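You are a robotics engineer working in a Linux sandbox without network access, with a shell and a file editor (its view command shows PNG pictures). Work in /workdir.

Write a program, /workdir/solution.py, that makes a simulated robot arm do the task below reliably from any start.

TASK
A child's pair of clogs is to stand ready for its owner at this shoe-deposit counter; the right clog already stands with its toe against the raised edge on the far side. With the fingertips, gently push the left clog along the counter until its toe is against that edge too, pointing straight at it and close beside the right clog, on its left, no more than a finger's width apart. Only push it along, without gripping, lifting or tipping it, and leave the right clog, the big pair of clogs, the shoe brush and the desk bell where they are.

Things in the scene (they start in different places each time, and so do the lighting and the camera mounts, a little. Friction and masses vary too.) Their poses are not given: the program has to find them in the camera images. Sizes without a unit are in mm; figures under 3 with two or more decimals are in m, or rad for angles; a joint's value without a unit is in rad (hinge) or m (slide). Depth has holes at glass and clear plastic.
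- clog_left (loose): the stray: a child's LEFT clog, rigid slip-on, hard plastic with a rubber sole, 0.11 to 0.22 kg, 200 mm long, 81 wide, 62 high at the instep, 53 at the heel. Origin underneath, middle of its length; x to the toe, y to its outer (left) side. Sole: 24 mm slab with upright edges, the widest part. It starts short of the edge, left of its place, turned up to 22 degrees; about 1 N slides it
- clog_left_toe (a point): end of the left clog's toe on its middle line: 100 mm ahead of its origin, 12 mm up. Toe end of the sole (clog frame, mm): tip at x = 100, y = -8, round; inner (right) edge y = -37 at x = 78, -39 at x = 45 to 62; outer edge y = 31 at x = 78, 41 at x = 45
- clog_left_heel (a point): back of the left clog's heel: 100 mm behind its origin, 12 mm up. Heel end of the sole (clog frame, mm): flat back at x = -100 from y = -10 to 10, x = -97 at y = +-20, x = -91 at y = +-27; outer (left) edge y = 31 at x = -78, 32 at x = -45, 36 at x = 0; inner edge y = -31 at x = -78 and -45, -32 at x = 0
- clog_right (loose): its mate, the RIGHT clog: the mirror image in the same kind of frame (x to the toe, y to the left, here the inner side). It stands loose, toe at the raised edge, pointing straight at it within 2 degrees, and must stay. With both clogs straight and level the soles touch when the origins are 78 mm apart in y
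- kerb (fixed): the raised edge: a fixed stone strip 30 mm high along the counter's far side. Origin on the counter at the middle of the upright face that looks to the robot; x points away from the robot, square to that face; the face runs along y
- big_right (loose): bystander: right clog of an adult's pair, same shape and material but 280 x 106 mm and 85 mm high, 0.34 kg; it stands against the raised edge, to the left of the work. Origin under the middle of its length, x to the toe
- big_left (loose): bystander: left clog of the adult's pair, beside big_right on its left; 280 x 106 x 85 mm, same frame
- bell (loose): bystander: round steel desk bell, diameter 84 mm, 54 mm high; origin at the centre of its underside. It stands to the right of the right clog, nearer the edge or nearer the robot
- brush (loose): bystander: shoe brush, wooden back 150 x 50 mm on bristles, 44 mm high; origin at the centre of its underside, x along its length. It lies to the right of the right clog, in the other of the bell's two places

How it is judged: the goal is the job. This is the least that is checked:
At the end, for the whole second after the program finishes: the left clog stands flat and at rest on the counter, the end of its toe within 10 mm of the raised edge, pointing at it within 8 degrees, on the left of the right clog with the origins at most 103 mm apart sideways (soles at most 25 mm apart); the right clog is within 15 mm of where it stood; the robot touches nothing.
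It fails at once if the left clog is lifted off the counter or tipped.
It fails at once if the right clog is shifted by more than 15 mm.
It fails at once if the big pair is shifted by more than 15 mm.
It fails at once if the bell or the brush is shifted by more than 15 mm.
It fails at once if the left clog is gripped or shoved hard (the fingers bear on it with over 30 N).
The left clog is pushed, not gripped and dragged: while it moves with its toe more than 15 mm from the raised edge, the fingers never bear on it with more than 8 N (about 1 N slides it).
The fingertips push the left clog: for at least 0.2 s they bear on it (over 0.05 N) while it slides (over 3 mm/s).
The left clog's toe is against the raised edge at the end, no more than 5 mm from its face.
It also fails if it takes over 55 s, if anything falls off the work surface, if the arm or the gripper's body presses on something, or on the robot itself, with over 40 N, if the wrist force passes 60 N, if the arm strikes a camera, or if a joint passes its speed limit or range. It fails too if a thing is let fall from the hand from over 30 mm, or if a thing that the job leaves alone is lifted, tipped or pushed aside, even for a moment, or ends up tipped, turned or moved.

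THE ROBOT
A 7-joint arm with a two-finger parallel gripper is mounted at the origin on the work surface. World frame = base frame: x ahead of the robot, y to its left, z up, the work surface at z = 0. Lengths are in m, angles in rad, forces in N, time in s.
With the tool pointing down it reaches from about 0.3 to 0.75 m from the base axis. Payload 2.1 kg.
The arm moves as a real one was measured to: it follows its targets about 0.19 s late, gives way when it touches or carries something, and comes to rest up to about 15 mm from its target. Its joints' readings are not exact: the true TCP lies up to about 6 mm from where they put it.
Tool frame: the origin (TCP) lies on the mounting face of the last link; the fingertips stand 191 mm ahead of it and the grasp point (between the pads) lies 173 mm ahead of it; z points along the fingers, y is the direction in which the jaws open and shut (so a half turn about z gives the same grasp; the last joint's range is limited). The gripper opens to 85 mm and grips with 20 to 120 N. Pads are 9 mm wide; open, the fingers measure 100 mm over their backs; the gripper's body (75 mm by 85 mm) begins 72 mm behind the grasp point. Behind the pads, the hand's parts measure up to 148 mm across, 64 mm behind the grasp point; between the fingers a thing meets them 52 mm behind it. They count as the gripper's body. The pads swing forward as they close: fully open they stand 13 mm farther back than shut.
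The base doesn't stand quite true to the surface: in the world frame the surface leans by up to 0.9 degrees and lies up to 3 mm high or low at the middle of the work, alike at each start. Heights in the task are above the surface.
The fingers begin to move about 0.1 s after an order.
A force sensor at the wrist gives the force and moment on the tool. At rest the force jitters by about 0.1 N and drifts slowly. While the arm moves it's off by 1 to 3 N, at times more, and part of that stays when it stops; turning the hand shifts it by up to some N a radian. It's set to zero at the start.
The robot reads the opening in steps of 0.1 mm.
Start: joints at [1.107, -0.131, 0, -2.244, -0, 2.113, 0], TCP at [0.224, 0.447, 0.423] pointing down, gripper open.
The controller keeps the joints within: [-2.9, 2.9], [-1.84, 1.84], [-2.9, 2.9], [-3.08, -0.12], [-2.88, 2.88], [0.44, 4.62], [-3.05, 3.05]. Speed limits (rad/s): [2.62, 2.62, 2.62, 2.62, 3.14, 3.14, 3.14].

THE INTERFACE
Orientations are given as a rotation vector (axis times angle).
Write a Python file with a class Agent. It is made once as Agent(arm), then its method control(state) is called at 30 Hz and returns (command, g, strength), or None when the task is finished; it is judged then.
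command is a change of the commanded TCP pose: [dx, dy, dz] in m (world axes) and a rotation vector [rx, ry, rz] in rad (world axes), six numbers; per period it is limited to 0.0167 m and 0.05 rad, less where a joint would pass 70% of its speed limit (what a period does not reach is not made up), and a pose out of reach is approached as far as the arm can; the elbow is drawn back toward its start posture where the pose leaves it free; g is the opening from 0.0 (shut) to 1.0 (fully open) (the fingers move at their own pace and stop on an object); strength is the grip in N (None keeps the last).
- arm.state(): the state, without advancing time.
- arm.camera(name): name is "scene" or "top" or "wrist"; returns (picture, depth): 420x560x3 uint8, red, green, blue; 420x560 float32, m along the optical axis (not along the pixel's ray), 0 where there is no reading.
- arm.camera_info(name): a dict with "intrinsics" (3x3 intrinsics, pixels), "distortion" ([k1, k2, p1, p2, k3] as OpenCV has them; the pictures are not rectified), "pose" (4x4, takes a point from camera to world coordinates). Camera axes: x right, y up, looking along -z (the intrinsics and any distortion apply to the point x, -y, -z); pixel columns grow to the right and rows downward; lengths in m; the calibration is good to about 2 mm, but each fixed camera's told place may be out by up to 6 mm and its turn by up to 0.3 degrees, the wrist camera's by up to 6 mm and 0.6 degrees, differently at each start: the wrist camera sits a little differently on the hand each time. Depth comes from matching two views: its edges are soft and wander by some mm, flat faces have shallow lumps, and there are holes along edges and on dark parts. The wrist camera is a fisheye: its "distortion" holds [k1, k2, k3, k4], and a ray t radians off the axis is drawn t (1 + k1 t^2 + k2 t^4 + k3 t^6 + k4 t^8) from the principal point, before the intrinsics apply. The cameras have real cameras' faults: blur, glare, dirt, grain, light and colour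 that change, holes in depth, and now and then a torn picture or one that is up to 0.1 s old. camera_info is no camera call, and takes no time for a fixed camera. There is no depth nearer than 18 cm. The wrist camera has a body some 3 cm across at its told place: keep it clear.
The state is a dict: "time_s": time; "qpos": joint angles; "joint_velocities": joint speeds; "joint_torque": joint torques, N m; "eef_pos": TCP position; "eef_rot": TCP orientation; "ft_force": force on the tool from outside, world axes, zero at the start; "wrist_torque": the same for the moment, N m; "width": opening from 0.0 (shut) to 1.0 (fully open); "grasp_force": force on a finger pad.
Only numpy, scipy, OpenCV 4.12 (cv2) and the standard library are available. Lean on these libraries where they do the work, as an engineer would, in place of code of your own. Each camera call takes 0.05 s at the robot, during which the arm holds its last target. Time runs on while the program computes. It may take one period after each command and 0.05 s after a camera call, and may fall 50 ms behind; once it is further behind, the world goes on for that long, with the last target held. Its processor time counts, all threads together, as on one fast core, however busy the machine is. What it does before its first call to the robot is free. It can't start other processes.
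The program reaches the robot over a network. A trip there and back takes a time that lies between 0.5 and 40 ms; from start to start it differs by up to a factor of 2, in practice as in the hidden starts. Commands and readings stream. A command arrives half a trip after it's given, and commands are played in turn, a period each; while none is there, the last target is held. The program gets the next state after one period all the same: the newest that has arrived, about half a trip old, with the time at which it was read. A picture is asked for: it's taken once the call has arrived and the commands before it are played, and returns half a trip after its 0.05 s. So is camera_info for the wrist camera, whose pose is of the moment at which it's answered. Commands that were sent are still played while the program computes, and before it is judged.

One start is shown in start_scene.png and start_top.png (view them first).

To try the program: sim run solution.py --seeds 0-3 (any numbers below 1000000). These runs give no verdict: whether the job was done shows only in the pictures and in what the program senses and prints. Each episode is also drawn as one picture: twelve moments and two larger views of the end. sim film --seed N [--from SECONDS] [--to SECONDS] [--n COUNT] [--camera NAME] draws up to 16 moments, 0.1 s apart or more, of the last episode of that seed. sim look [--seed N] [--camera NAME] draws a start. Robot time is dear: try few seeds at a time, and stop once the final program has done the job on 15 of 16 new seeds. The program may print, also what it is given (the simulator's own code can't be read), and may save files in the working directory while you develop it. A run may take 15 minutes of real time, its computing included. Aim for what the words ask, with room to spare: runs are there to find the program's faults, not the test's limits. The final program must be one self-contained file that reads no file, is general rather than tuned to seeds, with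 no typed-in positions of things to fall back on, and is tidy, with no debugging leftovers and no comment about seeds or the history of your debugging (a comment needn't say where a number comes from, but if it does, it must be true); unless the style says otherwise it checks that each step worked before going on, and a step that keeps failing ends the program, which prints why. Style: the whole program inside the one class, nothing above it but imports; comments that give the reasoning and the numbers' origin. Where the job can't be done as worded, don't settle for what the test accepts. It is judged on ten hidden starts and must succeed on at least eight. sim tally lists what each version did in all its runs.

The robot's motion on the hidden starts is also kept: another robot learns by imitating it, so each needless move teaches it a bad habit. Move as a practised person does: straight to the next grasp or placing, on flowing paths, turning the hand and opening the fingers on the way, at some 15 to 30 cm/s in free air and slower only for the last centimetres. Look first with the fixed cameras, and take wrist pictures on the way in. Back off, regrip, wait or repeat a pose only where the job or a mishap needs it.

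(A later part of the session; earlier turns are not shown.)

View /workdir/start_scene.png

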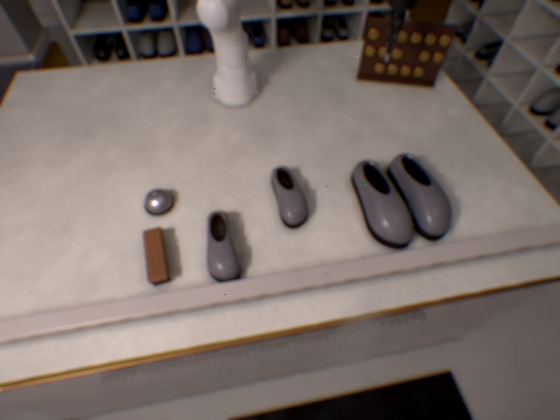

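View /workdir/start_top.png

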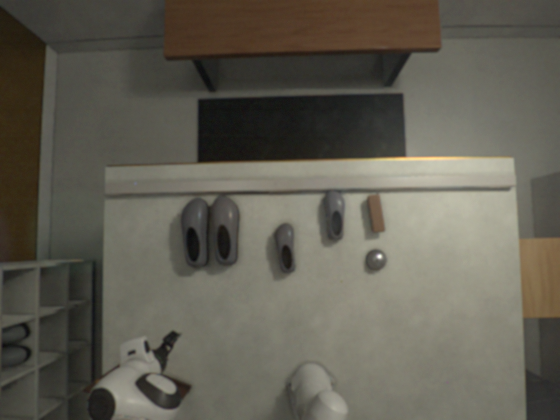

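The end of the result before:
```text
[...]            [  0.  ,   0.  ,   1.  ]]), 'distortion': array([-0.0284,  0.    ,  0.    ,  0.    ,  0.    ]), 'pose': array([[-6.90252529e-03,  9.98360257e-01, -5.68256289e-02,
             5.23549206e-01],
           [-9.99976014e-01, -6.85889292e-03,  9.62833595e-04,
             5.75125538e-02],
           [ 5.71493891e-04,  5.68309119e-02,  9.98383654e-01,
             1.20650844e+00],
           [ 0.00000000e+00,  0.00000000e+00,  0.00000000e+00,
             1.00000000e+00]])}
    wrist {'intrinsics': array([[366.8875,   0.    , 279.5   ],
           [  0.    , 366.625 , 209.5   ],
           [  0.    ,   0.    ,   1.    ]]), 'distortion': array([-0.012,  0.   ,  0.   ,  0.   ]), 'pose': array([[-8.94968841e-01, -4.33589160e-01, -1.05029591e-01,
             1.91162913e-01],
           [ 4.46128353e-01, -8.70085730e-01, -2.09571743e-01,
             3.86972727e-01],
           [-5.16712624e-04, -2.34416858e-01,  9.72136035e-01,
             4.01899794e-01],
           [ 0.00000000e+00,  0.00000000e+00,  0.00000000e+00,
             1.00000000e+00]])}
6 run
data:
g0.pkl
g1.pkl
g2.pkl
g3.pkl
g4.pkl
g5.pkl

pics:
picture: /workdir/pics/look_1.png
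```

```bash
cd /workdir; cat > viz.py <<'E'
import numpy as np, pickle, cv2
def cloud(dep,info,fish=False):
    K=info['intrinsics'];D=info['distortion'];T=info['pose']
    u,v=np.meshgrid(np.arange(560.),np.arange(420.))
    p=np.stack([u,v],-1).reshape(-1,1,2)
    n=(cv2.fisheye.undistortPoints(p,K,D) if fish else cv2.undistortPoints(p,K,D)).reshape(420,560,2)
    P=np.stack([n[...,0]*dep,-n[...,1]*dep,-dep],-1)
    return P@T[:3,:3].T+T[:3,3]
def ortho(img,dep,info,fish=False,res=.002):
    P=cloud(dep,info,fish); ok=dep>0
    P=P[ok];C=img[ok]
    H,W=int(.55/res),int(1/res)
    r=((.85-P[:,0])/res).astype(int);c=((.55-P[:,1])/res).astype(int)
    m=(r>=0)&(r<H)&(c>=0)&(c<W)
    o=np.zeros((H,W,3),np.uint8);h=o.copy()
    col=cv2.applyColorMap(np.clip((P[:,2]+.015)/.1*255,0,255).astype(np.uint8)[:,None],cv2.COLORMAP_TURBO)[:,0]
    for i in np.where(m)[0][np.argsort(P[m,2])]:
        o[r[i]:r[i]+2,c[i]:c[i]+2]=C[i][::-1];h[r[i]:r[i]+2,c[i]:c[i]+2]=col[i]
    return o,h
if __name__=='__main__':
    rows=[]
    for k in range(6):
        d=pickle.load(open(f'data/g{k}.pkl','rb'))
        o,h=ortho(*d['top'][0],d['top_info']);o2,h2=ortho(*d['scene'][0],d['scene_info'])
        rows.append(np.hstack([o2,h2,h]))
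    cv2.imwrite('a.png',np.vstack(rows))
    cv2.imwrite('b.png',np.vstack([np.hstack([pickle.load(open(f'data/g{k}.pkl','rb'))[n][0][0][...,::-1] for n in('scene','top','wrist')]) for k in (0,3,4,5)]))
E
python3 viz.py
```

View /workdir/a.png

View /workdir/b.png

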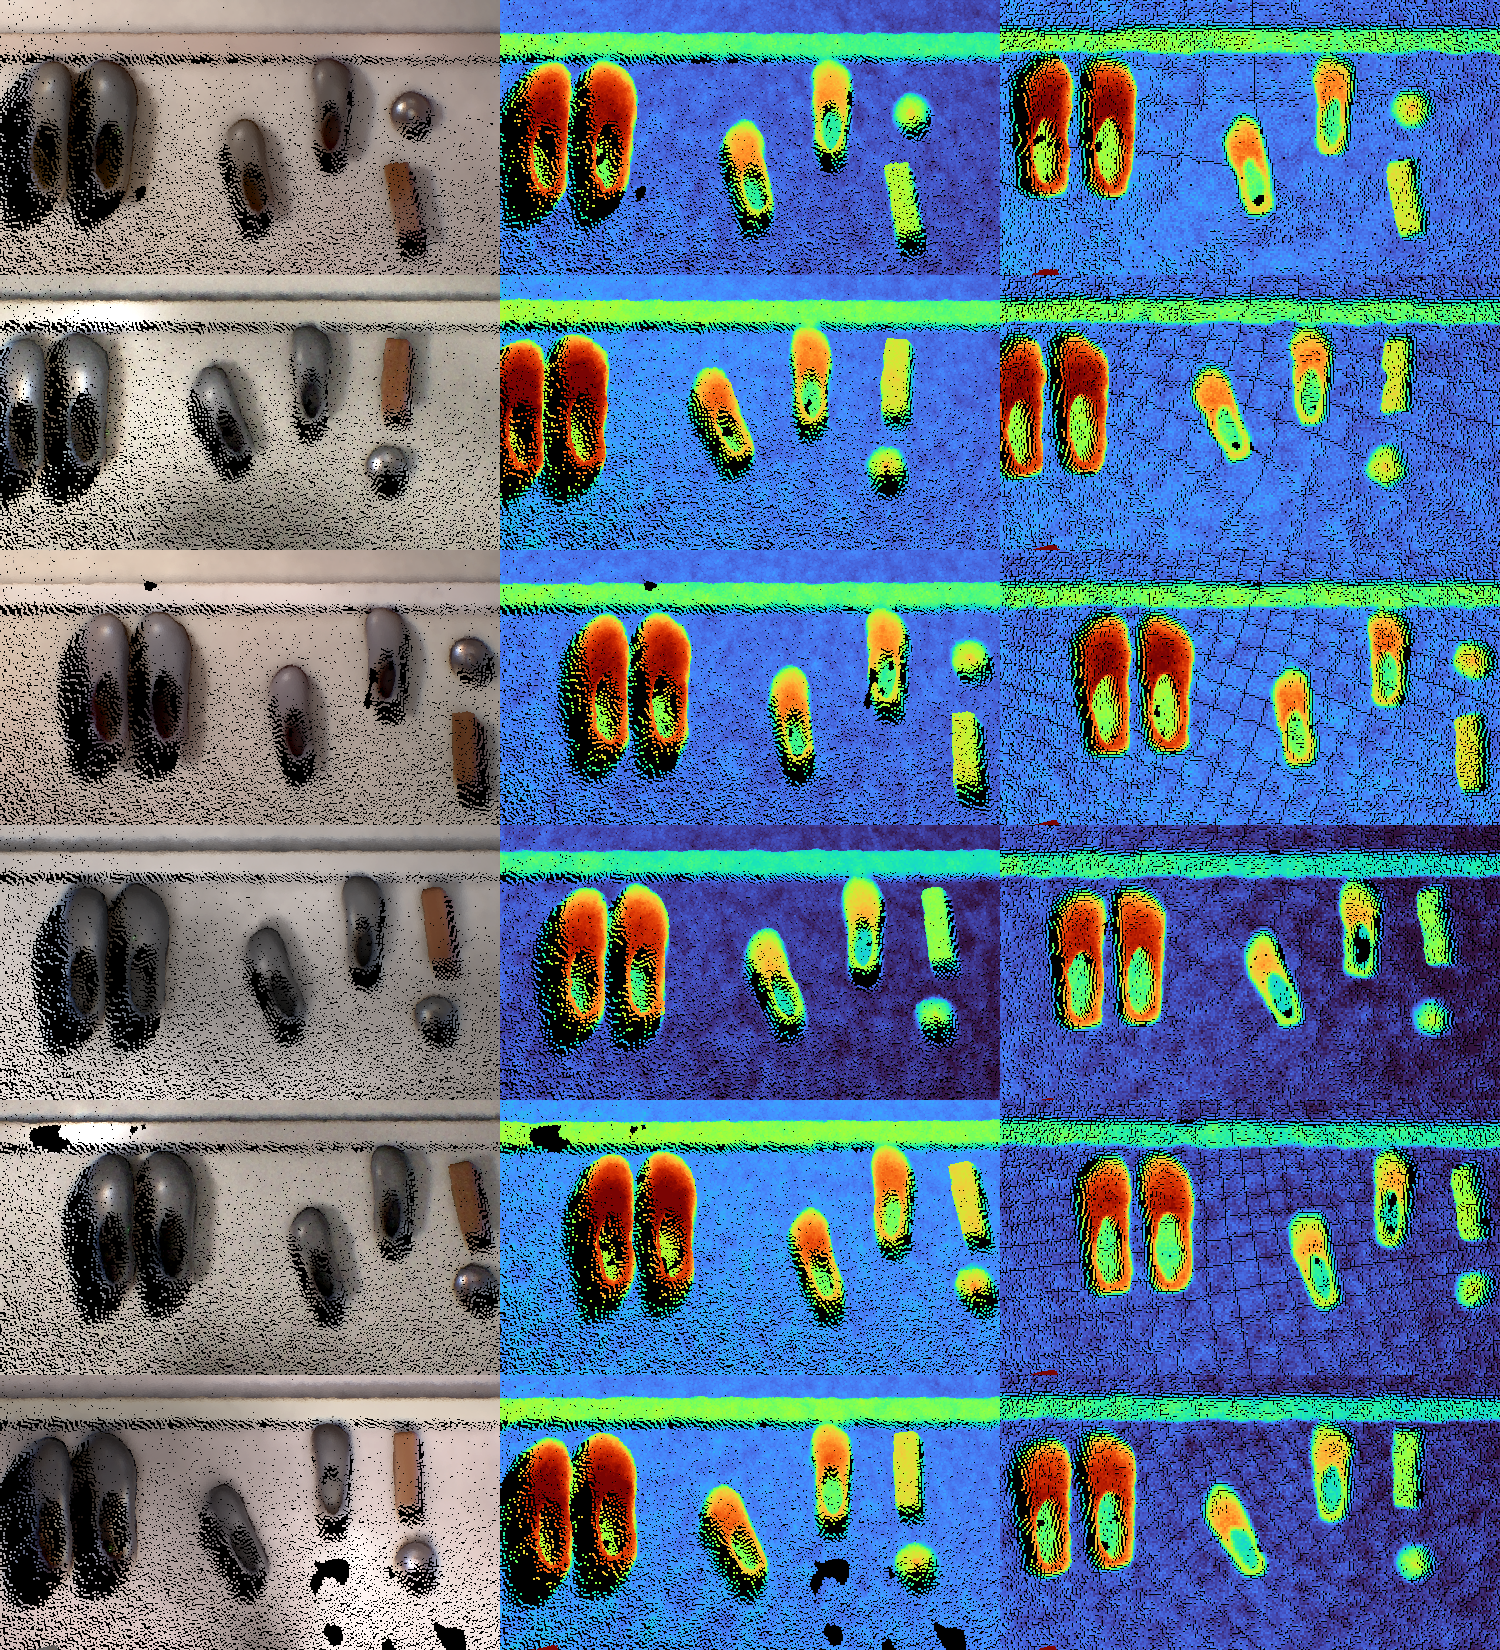

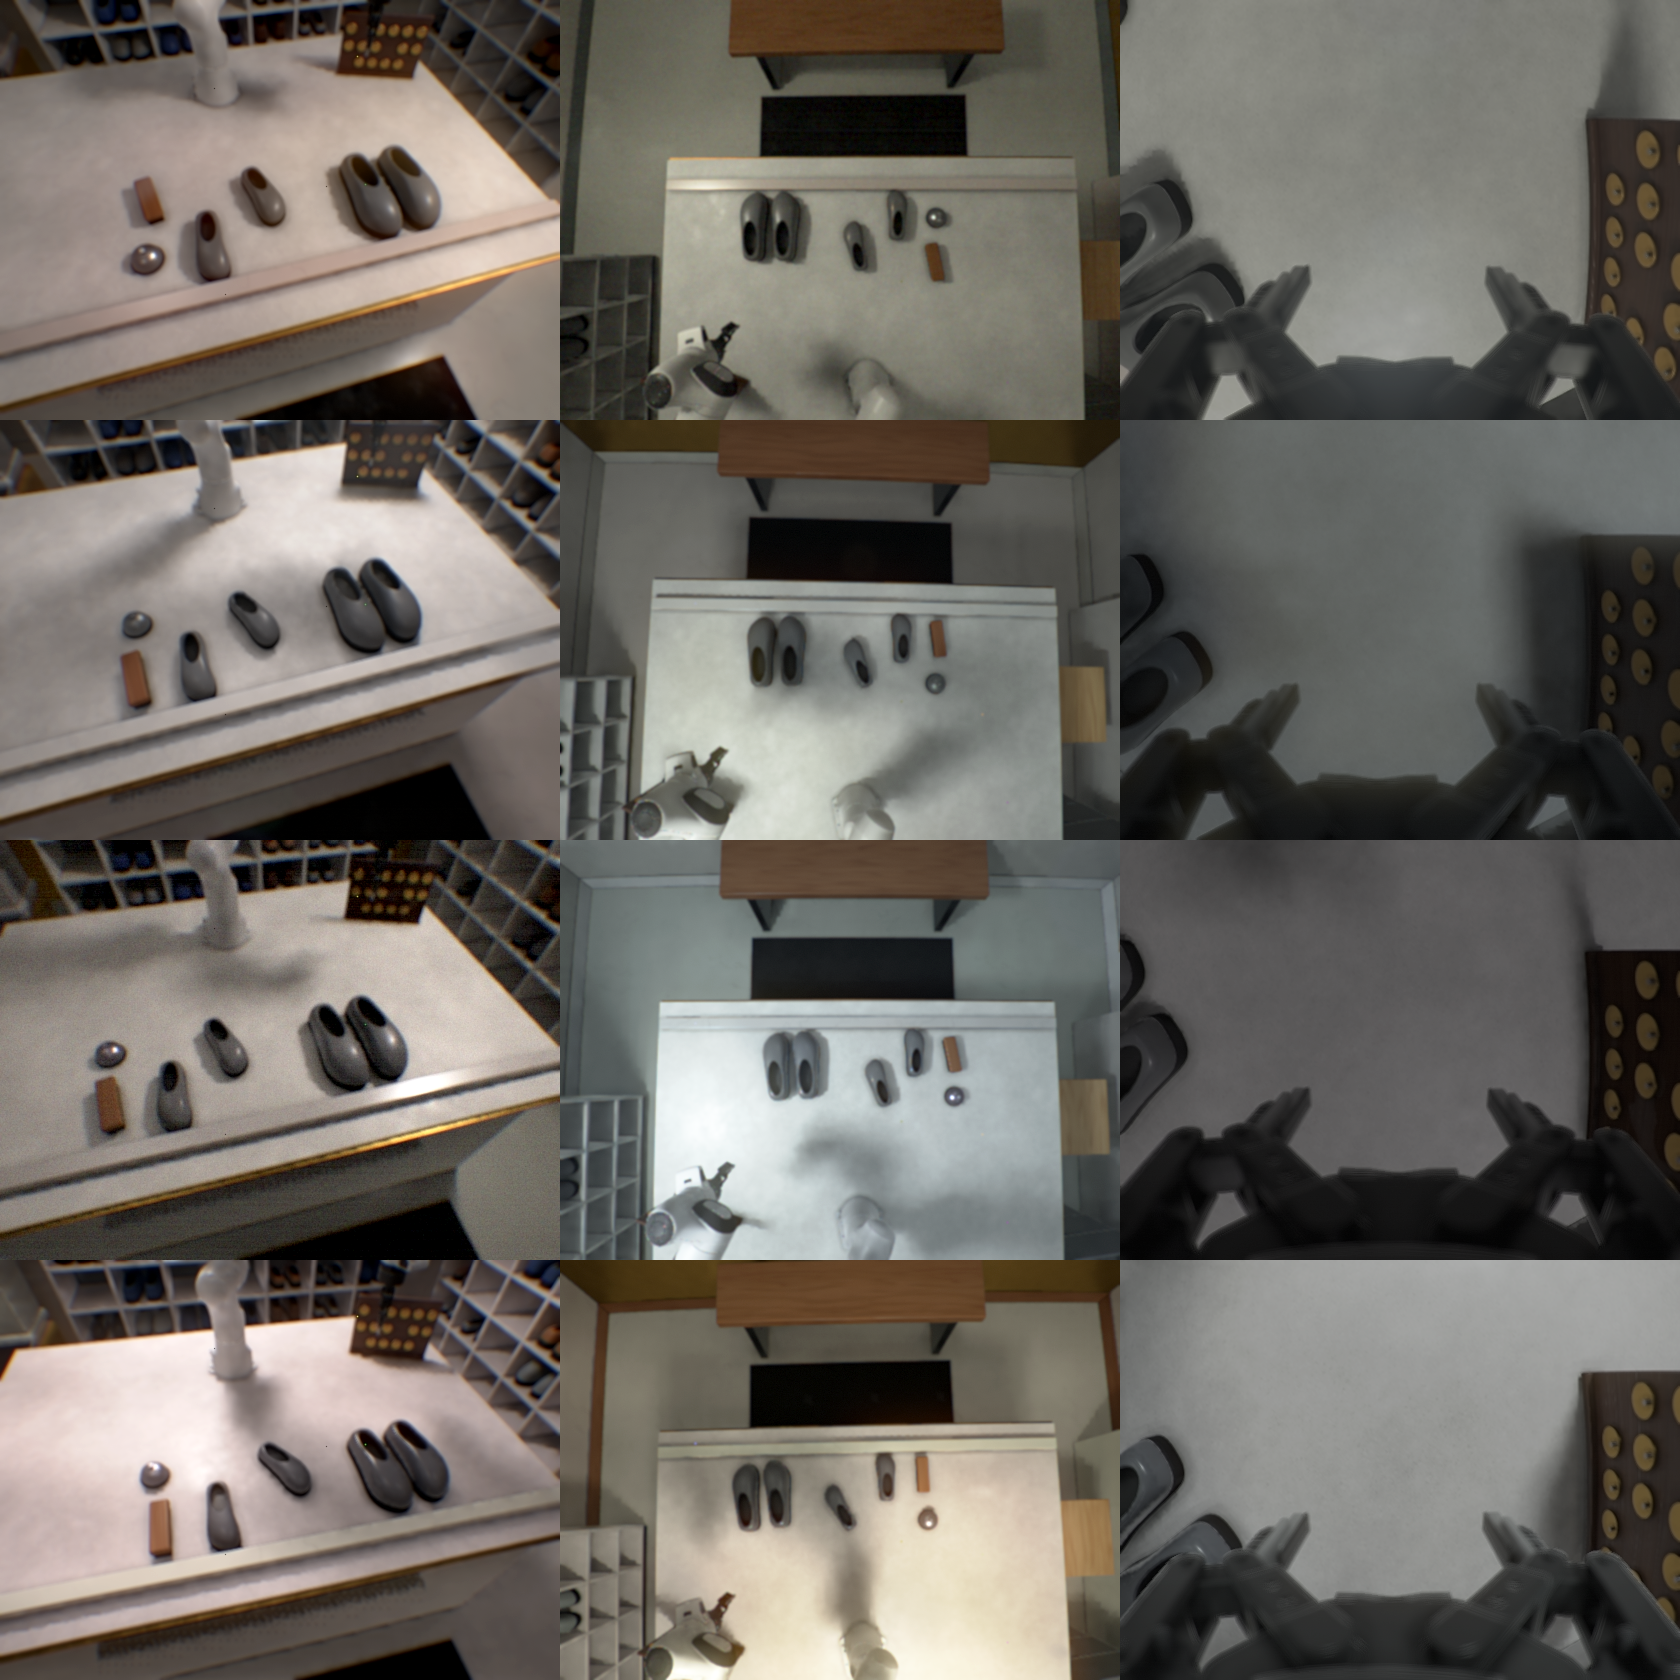

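```bash
cd /workdir; cat > probe.py <<'E'
import numpy as np, pickle, time, os
from scipy.spatial.transform import Rotation as R
def ori(yaw,tilt=0): return R.from_euler('z',yaw,degrees=True)*R.from_euler('y',-tilt,degrees=True)*R.from_rotvec([np.pi,0,0])
class Agent:
    def __init__(s, arm):
        s.arm=arm; s.g=None; s.log=[]; s.pics=[]
    def control(s, st):
        s.st=st
        if s.g is None:
            s.p=st['eef_pos'].copy(); s.r=R.from_rotvec(st['eef_rot']); s.w=1.; s.g=s.run()
        c=next(s.g,None)
        s.log.append((st,s.p.copy(),s.r.as_rotvec()))
        if c is None: pickle.dump((s.log,s.pics),open('data/probe%d.pkl'%len([f for f in os.listdir('data') if 'probe' in f]),'wb'))
        return c
    def go(s,p,r,T,wait=.7,stop=None):
        p0,r0=s.p.copy(),s.r; n=int(T*30); rv=(r*r0.inv()).as_rotvec()
        for i in range(1,n+1+int(wait*30)):
            u=min(1,i/n); u=u if stop else u*u*(3-2*u)
            if stop and stop(): return
            q=p0+(np.array(p)-p0)*u; rr=R.from_rotvec(rv*u)*r0
            c=np.r_[q-s.p,(rr*s.r.inv()).as_rotvec()]; s.p,s.r=q,rr
            yield c,s.w,20
    def pic(s,*names):
        for n in names: s.pics.append((n,*s.arm.camera(n),s.arm.camera_info(n),s.arm.state()))
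    def run(s):
        s.pic('scene','top')
        yield from s.go([.55,.05,.42],ori(0),2.5); s.pic('wrist','wrist')
        yield from s.go([.52,.03,.33],ori(0),1); s.pic('wrist','wrist')
        yield from s.go([.58,-.02,.33],ori(0),1); s.pic('wrist','wrist')
        yield from s.go([.55,.11,.33],ori(90),2); s.pic('wrist','wrist')
        yield from s.go([.55,-.01,.33],ori(90),1.5); s.pic('wrist','wrist')
        yield from s.go([.33,.1,.33],ori(90),1.5,0)
        yield from s.go([.33,.1,.22],ori(90),1.2); s.pic('wrist','scene','top')
        yield from s.go([.33,.0,.22],ori(90),2)
        s.w=.4
        yield from s.go([.33,.0,.225],ori(0),1.5); s.pic('wrist','scene','top')
        f=s.st['ft_force'][2]
        yield from s.go([.33,.0,.16],ori(0),4,0,stop=lambda: s.st['ft_force'][2]>f+6)
        yield from s.go(s.p,ori(0),.1); s.pic('wrist','scene')
        yield from s.go([.33,.0,.22],ori(0),1)
E
sim run probe.py --seeds 2; cat > v2.py <<'E'
import pickle,numpy as np,cv2
from scipy.spatial.transform import Rotation as R
log,pics=pickle.load(open('data/probe0.pkl','rb'))
np.set_printoptions(precision=1,suppress=True,linewidth=200)
for st,p,r in log[::6]:
    print('%.2f'%st['time_s'],p*1e3,(st['eef_pos']-p)*1e3,np.degrees((R.from_rotvec(st['eef_rot'])*R.from_rotvec(r).inv()).as_rotvec()),st['ft_force'],'%.2f'%st['width'])
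ims=[pics[i][1][...,::-1] for i in (2,4,6,8,10,12,13,15,16)]
cv2.imwrite('a.png',np.vstack([np.hstack(ims[i:i+3]) for i in (0,3,6)]))
E
python3 v2.py
```

View /workdir/a.png

```text
seed 2: ran (28.27 s)
  peaks (forces smoothed over 0.04 s; joint_speed as a share of its limit): {'wrist_N': 13.29, 'joint_speed': 0.45}
seed 2 drawn, picture: /workdir/pics/film_7_2.png
1 run
0.00 [223.3 445.9 421.1] [-0.2  0.2  0. ] [-0.  0.  0.] [0. 0. 0.] 1.00
0.35 [231.1 436.4 421.1] [-8.   9.7  0. ] [-0.   0.   1.6] [-0.1 -0.1 -0.1] 1.00
0.55 [249.2 414.5 421. ] [-21.5  28.4  -1.4] [-0.1  0.2  4.4] [-0.5  0.7  0.4] 1.00
0.75 [275.4 382.7 420.9] [-29.6  44.9  -4.1] [-0.4  0.6  6.6] [ 0.  -0.  -0.6] 1.00
0.95 [307.9 343.4 420.8] [-34.7  54.9  -4.1] [-0.3  0.9  8.2] [-0.5  0.3  0.3] 1.00
1.15 [344.5 299.  420.7] [-38.9  60.1  -2.9] [-0.2  0.9  9.3] [-0.6 -0.8  1.2] 1.00
1.35 [383.3 252.  420.6] [-42.2  61.7  -2.1] [-0.   0.9  9.9] [-1.6 -0.8 -1.3] 1.00
1.55 [422.3 204.8 420.4] [-44.1  60.2  -1.9] [ 0.1  0.9 10.1] [ 0.2  0.  -0.9] 1.00
1.75 [459.4 159.8 420.3] [-48.7  53.7  -2. ] [0.5 0.9 9.8] [-0.8 -2.2 -0.7] 1.00
1.95 [492.7 119.5 420.2] [-50.3  46.1   0.9] [0.8 0.6 9. ] [-2.5 -1.  -0.2] 1.00
2.15 [520.1  86.3 420.1] [-45.7  37.9   1.7] [0.4 0.2 7.9] [-1.4 -1.5 -0.3] 1.00
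2.35 [539.6  62.6 420. ] [-36.7  27.8   0.8] [-0.2 -0.1  6.2] [-1.  -0.8  0.1] 1.00
2.55 [549.3  50.8 420. ] [-23.7  14.7  -0.5] [-0.3 -0.3  3.9] [-2.  -1.6  0.5] 1.00
2.75 [550.  50. 420.] [-10.1   0.6  -1.8] [-0.5 -0.5  1.5] [-1.1 -0.8 -0.6] 1.00
2.95 [550.  50. 420.] [-5.4 -2.4 -2.6] [-0.6 -0.6  0.9] [-1.6 -1.3 -0.4] 1.00
3.15 [550.  50. 420.] [-5.2 -0.3 -2.3] [-0.6 -0.6  0.9] [-1.3 -1.3  0.1] 1.00
3.35 [549.9  49.9 419.7] [-5.1 -0.  -2. ] [-0.5 -0.6  0.8] [-1.2 -1.5  0.2] 1.00
3.78 [545.9  47.2 407.6] [-1.   2.2 10.1] [-0.5 -0.6  0.8] [-1.4 -1.3  0.4] 1.00
3.98 [538.   42.  383.9] [ 6.4  6.4 29.5] [-0.6 -0.1  0.7] [-0.7 -0.4  0.4] 1.00
4.18 [529.1  36.1 357.4] [10.4  8.  36.5] [-0.8  0.5  0.3] [-3.  -0.7  0.9] 1.00
4.38 [522.2  31.5 336.7] [ 9.2  7.  29. ] [-0.9  0.7 -0.2] [-2.2 -1.2 -0.3] 1.00
4.58 [520.  30. 330.] [ 3.4  3.6 11.7] [-1.   0.8 -0.4] [-1.9 -1.1 -0.4] 1.00
4.78 [520.  30. 330.] [-1.1  1.1  0.5] [-1.   0.9 -0.5] [-1.4 -1.2 -0.8] 1.00
4.98 [520.  30. 330.] [-1.2  1.2  0. ] [-1.   0.8 -0.4] [-1.4 -1.2 -0.3] 1.00
5.18 [520.  30. 330.] [-1.2  1.5  0. ] [-1.   0.8 -0.4] [-1.3 -1.2 -0.1] 1.00
5.61 [522.9  27.6 330. ] [-4.1  3.7 -0.1] [-0.9  0.8 -0.4] [-1.6 -1.1  0.2] 1.00
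5.81 [535.6  17.  330. ] [-16.5  13.2   0. ] [-0.9  0.7 -0.4] [-1.7 -0.8 -0. ] 1.00
6.01 [553.    2.5 330. ] [-29.5  19.4   1.8] [-0.8  0.4 -0.4] [-2.2 -0.7 -0.4] 1.00
6.21 [569.5 -11.2 330. ] [-31.7  18.5   3.3] [-0.8 -0.3 -0.5] [-2.1 -1.  -0.2] 1.00
6.41 [579.2 -19.4 330. ] [-24.   11.7   2. ] [-0.9 -0.9 -0.5] [-1.8 -1.4 -0.3] 1.00
6.61 [580. -20. 330.] [-11.1   2.4  -0.4] [-1.  -1.1 -0.6] [-1.6 -1.6 -0.7] 1.00
6.81 [580. -20. 330.] [-6.1  0.6 -1.7] [-1.  -1.  -0.5] [-0.8 -1.2  0.1] 1.00
7.01 [580. -20. 330.] [-5.5  1.9 -1.5] [-0.9 -1.  -0.4] [-1.6 -1.2  0.3] 1.00
7.21 [580.  -19.9 330. ] [-5.4  1.9 -1.5] [-0.8 -1.  -0.5] [-1.9 -1.2  0.2] 1.00
7.63 [578.9 -15.1 330. ] [-4.2 -3.  -1.6] [-0.7 -1.  -3.8] [-2.  -1.3 -0. ] 1.00
7.83 [576.4  -4.3 330. ] [ -1.7 -10.4  -1.7] [-0.5 -1.  -8.9] [-1.8 -2.5  0. ] 1.00
8.03 [572.9  10.9 330. ] [  2. -16.  -2.] [ -0.2  -1.  -13.3] [-1.7 -1.  -0. ] 1.00
8.23 [568.7  28.9 330. ] [  6.  -19.1  -2.3] [  0.1  -0.9 -16.3] [-1.4 -1.3  0.4] 1.00
8.43 [564.3  48.2 330. ] [  9.  -20.5  -3.6] [  0.5  -0.6 -18. ] [-0.  -1.8 -0.6] 1.00
8.63 [559.8  67.3 330. ] [ 10.6 -20.5  -5.5] [  0.7  -0.3 -18.2] [ 0.5 -1.5 -0.7] 1.00
8.83 [555.9  84.6 330. ] [ 10.6 -19.2  -5.8] [  0.8  -0.1 -17. ] [-0.7 -1.2  0.3] 1.00
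9.03 [552.7  98.5 330. ] [  9.5 -16.4  -5.3] [  0.9   0.  -14.4] [-0.4  0.1 -0.5] 1.00
9.23 [550.6 107.4 330. ] [  7.9 -11.4  -5.1] [  1.    0.1 -10.4] [ 0.8  1.  -0.7] 1.00
9.43 [550. 110. 330.] [ 5.9 -3.6 -5.2] [ 1.   0.1 -5. ] [1.  1.  0.6] 1.00
9.63 [550. 110. 330.] [ 4.8  0.6 -5.3] [ 1.   0.1 -1.8] [0.3 0.4 0.2] 1.00
9.83 [550. 110. 330.] [ 4.7  1.1 -5.3] [ 1.   0.1 -1.2] [ 0.3  0.6 -0. ] 1.00
10.03 [550. 110. 330.] [ 4.6  1.6 -5.3] [ 1.   0.1 -1. ] [0.1 0.6 0.1] 1.00
10.46 [550.  107.3 330. ] [ 4.5  4.6 -5.4] [ 0.9  0.1 -1. ] [ 0.3  0.3 -0.4] 1.00
10.66 [550.   94.9 330. ] [ 4.6 15.7 -5.4] [ 0.9  0.1 -0.9] [ 0.8  1.2 -0.3] 1.00
10.86 [550.   75.3 330. ] [ 4.9 26.1 -5.5] [ 0.7  0.1 -0.9] [-0.1  0.8  0.4] 1.00
11.06 [550.  52. 330.] [ 5.1 32.5 -5.5] [ 0.3  0.1 -0.8] [0.1 0.9 0.3] 1.00
11.26 [550.   28.4 330. ] [ 5.1 33.2 -5.2] [ 0.1  0.2 -0.7] [ 0.7  0.9 -0.3] 1.00
11.46 [550.   8. 330.] [ 5.  28.6 -5. ] [-0.1  0.3 -0.7] [0.3 0.8 0.3] 1.00
11.66 [550.   -5.9 330. ] [ 4.7 20.6 -4.9] [-0.2  0.3 -0.7] [ 0.4  0.6 -0.3] 1.00
11.86 [550. -10. 330.] [ 4.5  9.  -4.9] [-0.3  0.3 -0.6] [ 0.2  0.2 -0.1] 1.00
12.06 [550. -10. 330.] [ 4.4  2.6 -4.9] [-0.3  0.3 -0.6] [ 0.5  0.2 -0.2] 1.00
12.26 [550. -10. 330.] [ 4.4  2.5 -4.9] [-0.3  0.3 -0.6] [ 0.5  0.3 -0.3] 1.00
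12.46 [550. -10. 330.] [ 4.4  2.5 -4.9] [-0.3  0.3 -0.6] [ 0.6  0.5 -0.2] 1.00
12.88 [545.1  -7.5 330. ] [ 9.3  0.  -4.9] [-0.3  0.3 -0.6] [ 0.3  0.5 -0.2] 1.00
13.08 [522.2   3.9 330. ] [ 30.2 -11.3  -5.4] [-0.3  0.5 -0.6] [ 0.9  0.4 -0. ] 1.00
13.28 [486.3  21.8 330. ] [ 51.8 -23.8  -6.9] [-0.2  1.2 -0. ] [ 1.3  1.4 -0.2] 1.00
13.48 [443.7  43.2 330. ] [ 65.2 -28.8  -6.5] [-0.2  1.8  0.5] [ 1.   0.4 -0.1] 1.00
13.68 [400.5  64.8 330. ] [ 68.3 -27.1  -5.4] [-0.3  2.   0.7] [ 1.1  0.3 -0.3] 1.00
13.88 [363.   83.5 330. ] [ 61.3 -22.5  -4.3] [-0.3  2.2  0.8] [-0.2  1.   0. ] 1.00
14.08 [337.5  96.2 330. ] [ 45.3 -15.4  -3.2] [-0.4  2.   0.8] [ 0.8  0.6 -0.2] 1.00
14.28 [330.  100.  329.8] [21.1 -5.7 -2.3] [-0.4  1.4  0.8] [-0.5  1.3 -0.2] 1.00
14.48 [330.  100.  319.1] [ 4.9 -1.4  9.2] [-0.4  0.9  0.8] [-0.2  0.4  0.4] 1.00
14.68 [330.  100.  297.3] [ 0.9 -2.5 27.2] [-0.4  0.7  0.6] [0.3 0.6 0.5] 1.00
14.88 [330.  100.  270.4] [-1.4 -4.  38.7] [-0.3  0.2  0.6] [0.1 0.8 0.2] 1.00
15.08 [330.  100.  244.5] [-2.5 -4.7 39.3] [-0.2  0.1  0.5] [-0.4  0.7  0.4] 1.00
15.28 [330.  100.  225.8] [-2.5 -4.8 31. ] [0.  0.3 0.4] [-0.2  1.3  0.7] 1.00
15.48 [330. 100. 220.] [-2.  -4.4 14.5] [0.2 0.6 0.2] [-0.2  0.4  0.5] 1.00
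15.68 [330. 100. 220.] [-2.5 -4.3  1.9] [0.3 1.  0.1] [ 0.6  0.7 -0.1] 1.00
15.88 [330. 100. 220.] [-2.6 -4.3  0.3] [0.3 1.  0.1] [0.2 1.  0.1] 1.00
16.08 [330. 100. 220.] [-2.5 -4.3  0.4] [0.3 1.  0.1] [-0.   0.9  0.3] 1.00
16.56 [330.   98.7 220. ] [-2.5 -3.   0.4] [0.3 1.  0.1] [0.1 0.9 0.3] 1.00
16.76 [330.   92.6 220. ] [-2.5  3.1  0.4] [0.3 1.  0.1] [0.1 0.8 0.2] 1.00
16.96 [330.   82.5 220. ] [-2.4 12.7  0.4] [ 0.3  1.  -0.1] [0.3 1.1 0.1] 1.00
17.16 [330.   69.5 220. ] [-0.9 20.3  0.4] [ 0.3  1.  -0.6] [-0.6  0.9  0.2] 1.00
17.36 [330.  55. 220.] [ 0.7 23.5 -0.4] [ 0.3  1.2 -0.8] [ 0.2  1.5 -0.1] 1.00
17.56 [330.   40.1 220. ] [ 1.7 23.7 -1.8] [ 0.4  1.4 -0.9] [0.7 0.8 0.1] 1.00
17.76 [330.   25.9 220. ] [ 2.3 22.7 -2.6] [ 0.4  1.5 -0.9] [-0.2  0.2 -0.7] 1.00
17.96 [330.   13.8 220. ] [ 2.5 20.3 -2.5] [ 0.4  1.5 -0.9] [ 0.1  0.5 -0. ] 1.00
18.16 [330.    4.9 220. ] [ 2.5 16.4 -2.3] [ 0.4  1.4 -0.9] [ 0.8  0.3 -0.1] 1.00
18.36 [330.    0.3 220. ] [ 2.5 11.1 -2.2] [ 0.4  1.4 -0.9] [0.3 0.6 0.1] 1.00
18.56 [330.   0. 220.] [ 2.5  5.8 -2.2] [ 0.5  1.4 -0.9] [ 0.2  0.8 -0.4] 1.00
18.76 [330.   0. 220.] [ 2.5  4.8 -2.2] [ 0.5  1.4 -0.9] [ 0.2  0.7 -0.1] 1.00
18.96 [330.   0. 220.] [ 2.5  4.8 -2.3] [ 0.4  1.4 -0.9] [ 0.3  0.8 -0.1] 1.00
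19.16 [330.   0. 220.] [ 2.5  4.8 -2.3] [ 0.4  1.4 -0.7] [ 0.3  0.8 -0.1] 1.00
19.36 [330.    0.  220.3] [ 2.5  4.8 -2.6] [0.5 1.4 5. ] [ 0.4  0.9 -0.5] 0.90
19.56 [330.   0. 221.] [ 2.5  2.7 -3.1] [ 0.6  1.3 14.1] [ 0.4  0.8 -0.7] 0.55
19.76 [330.    0.  221.9] [ 2.6  0.4 -3.5] [ 0.6  1.2 20.4] [ 0.2 -0.2  0.2] 0.40
19.96 [330.    0.  222.9] [ 2.7  0.7 -3.6] [ 0.4  1.1 23.5] [-0.1  0.4 -1. ] 0.40
20.16 [330.    0.  223.8] [ 2.8  1.2 -3.5] [ 0.3  0.9 23.6] [-0.3 -0.4  0.2] 0.40
20.36 [330.    0.  224.6] [ 2.8  1.3 -3.2] [ 0.2  0.7 20.1] [-0.9 -1.4 -0.7] 0.40
20.56 [330.   0. 225.] [ 2.8  1.3 -2.8] [ 0.2  0.6 13.1] [-1.2 -0.6 -0.2] 0.40
20.76 [330.   0. 225.] [ 2.7  1.2 -2.4] [0.1 0.5 4.8] [-1.4 -0.6  0.3] 0.40
20.96 [330.   0. 225.] [ 2.5  0.9 -2.2] [0.  0.5 2.3] [-1.4 -1.2 -0.1] 0.40
21.16 [330.   0. 225.] [ 2.5  0.7 -2.2] [0.1 0.5 1.8] [-1.6 -0.7 -0.3] 0.40
21.36 [330.    0.  224.5] [ 2.5  0.7 -1.7] [0.1 0.5 1.7] [-1.7 -0.8 -0.2] 0.40
21.83 [330.    0.  221.2] [2.4 0.7 1.5] [0.1 0.5 1.7] [-1.3 -1.1 -0.3] 0.40
22.03 [330.   0. 218.] [1.5 0.6 4.1] [0.1 0.6 1.7] [-1.3 -1.6 -0. ] 0.40
22.23 [330.    0.  214.7] [0.4 0.5 6.6] [0.  0.6 1.6] [-1.4 -1.   0.1] 0.40
22.43 [330.    0.  211.5] [-0.5  0.5  8.3] [0.  0.5 1.6] [-1.7 -1.6 -0. ] 0.40
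22.63 [330.    0.  208.2] [-0.8  0.5  8.4] [0.1 0.5 1.5] [-1.6 -1.4  0.2] 0.40
22.83 [330.   0. 205.] [-0.9  0.4  8.2] [0.1 0.5 1.4] [-2. -1. -0.] 0.40
23.03 [330.    0.  201.7] [-1.1  0.4  8.1] [0.2 0.5 1.3] [-1.7 -1.2  0.3] 0.40
23.23 [330.    0.  198.5] [-1.3  0.4  8.1] [0.3 0.5 1.2] [-1.4 -1.1  0.3] 0.40
23.43 [330.    0.  195.2] [-1.6  0.4  8.2] [0.3 0.4 1.1] [-1.6 -1.3  0.2] 0.40
23.63 [330.   0. 192.] [-1.9  0.3  8.2] [0.3 0.4 1.1] [-1.6 -1.   0.1] 0.40
23.83 [330.    0.  188.7] [-2.2  0.3  8.2] [0.2 0.4 1.1] [-1.5 -1.4  0.7] 0.40
24.03 [330.    0.  185.5] [-2.6  0.2  8.2] [0.2 0.4 1.1] [-1.6 -1.2 -0.1] 0.40
24.23 [330.    0.  182.8] [-2.9  0.2  7.7] [0.1 0.4 1.1] [-8.5 -0.  24.8] 0.40
24.43 [330.    0.  182.8] [-3.   0.7  7.8] [-0.   0.4  1.1] [-5.4 -0.8 10.8] 0.40
24.63 [330.    0.  182.8] [-3.   0.8  7.8] [-0.1  0.4  1.1] [-5.1 -0.8 10.5] 0.40
24.83 [330.    0.  182.8] [-3.   0.8  7.8] [-0.1  0.4  1.1] [-5.  -0.9 10.5] 0.40
25.03 [330.    0.  182.9] [-3.   0.8  7.7] [-0.1  0.4  1.1] [-5.  -0.9 10.6] 0.40
25.43 [330.    0.  187.9] [-3.   0.8  2.7] [-0.1  0.4  1.1] [-5.1 -0.9 10.5] 0.40
25.63 [330.    0.  197.7] [-3.   0.8 -7. ] [-0.1  0.4  1.1] [-4.  -1.3  5.5] 0.40
25.83 [330.    0.  208.6] [ -2.4   0.6 -16.7] [-0.1  0.2  1. ] [-1.7 -1.1 -0.2] 0.40
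26.03 [330.    0.  217.2] [ -0.8  -0.5 -18.1] [-0.1 -0.2  0.5] [-1.7 -1.  -0.2] 0.40
26.23 [330.   0. 220.] [  0.3  -1.8 -10.3] [-0.2 -0.4  0.3] [-1.9 -1.3 -0.2] 0.40
26.43 [330.   0. 220.] [ 1.1 -2.3 -3.2] [-0.4 -0.6  0.3] [-1.4 -1.2  0.2] 0.40
26.63 [330.   0. 220.] [ 1.2 -2.2 -2.2] [-0.4 -0.6  0.3] [-1.8 -1.7 -0.3] 0.40
26.83 [330.   0. 220.] [ 1.2 -2.3 -2.2] [-0.4 -0.6  0.3] [-1.8 -1.8 -0.2] 0.40
```

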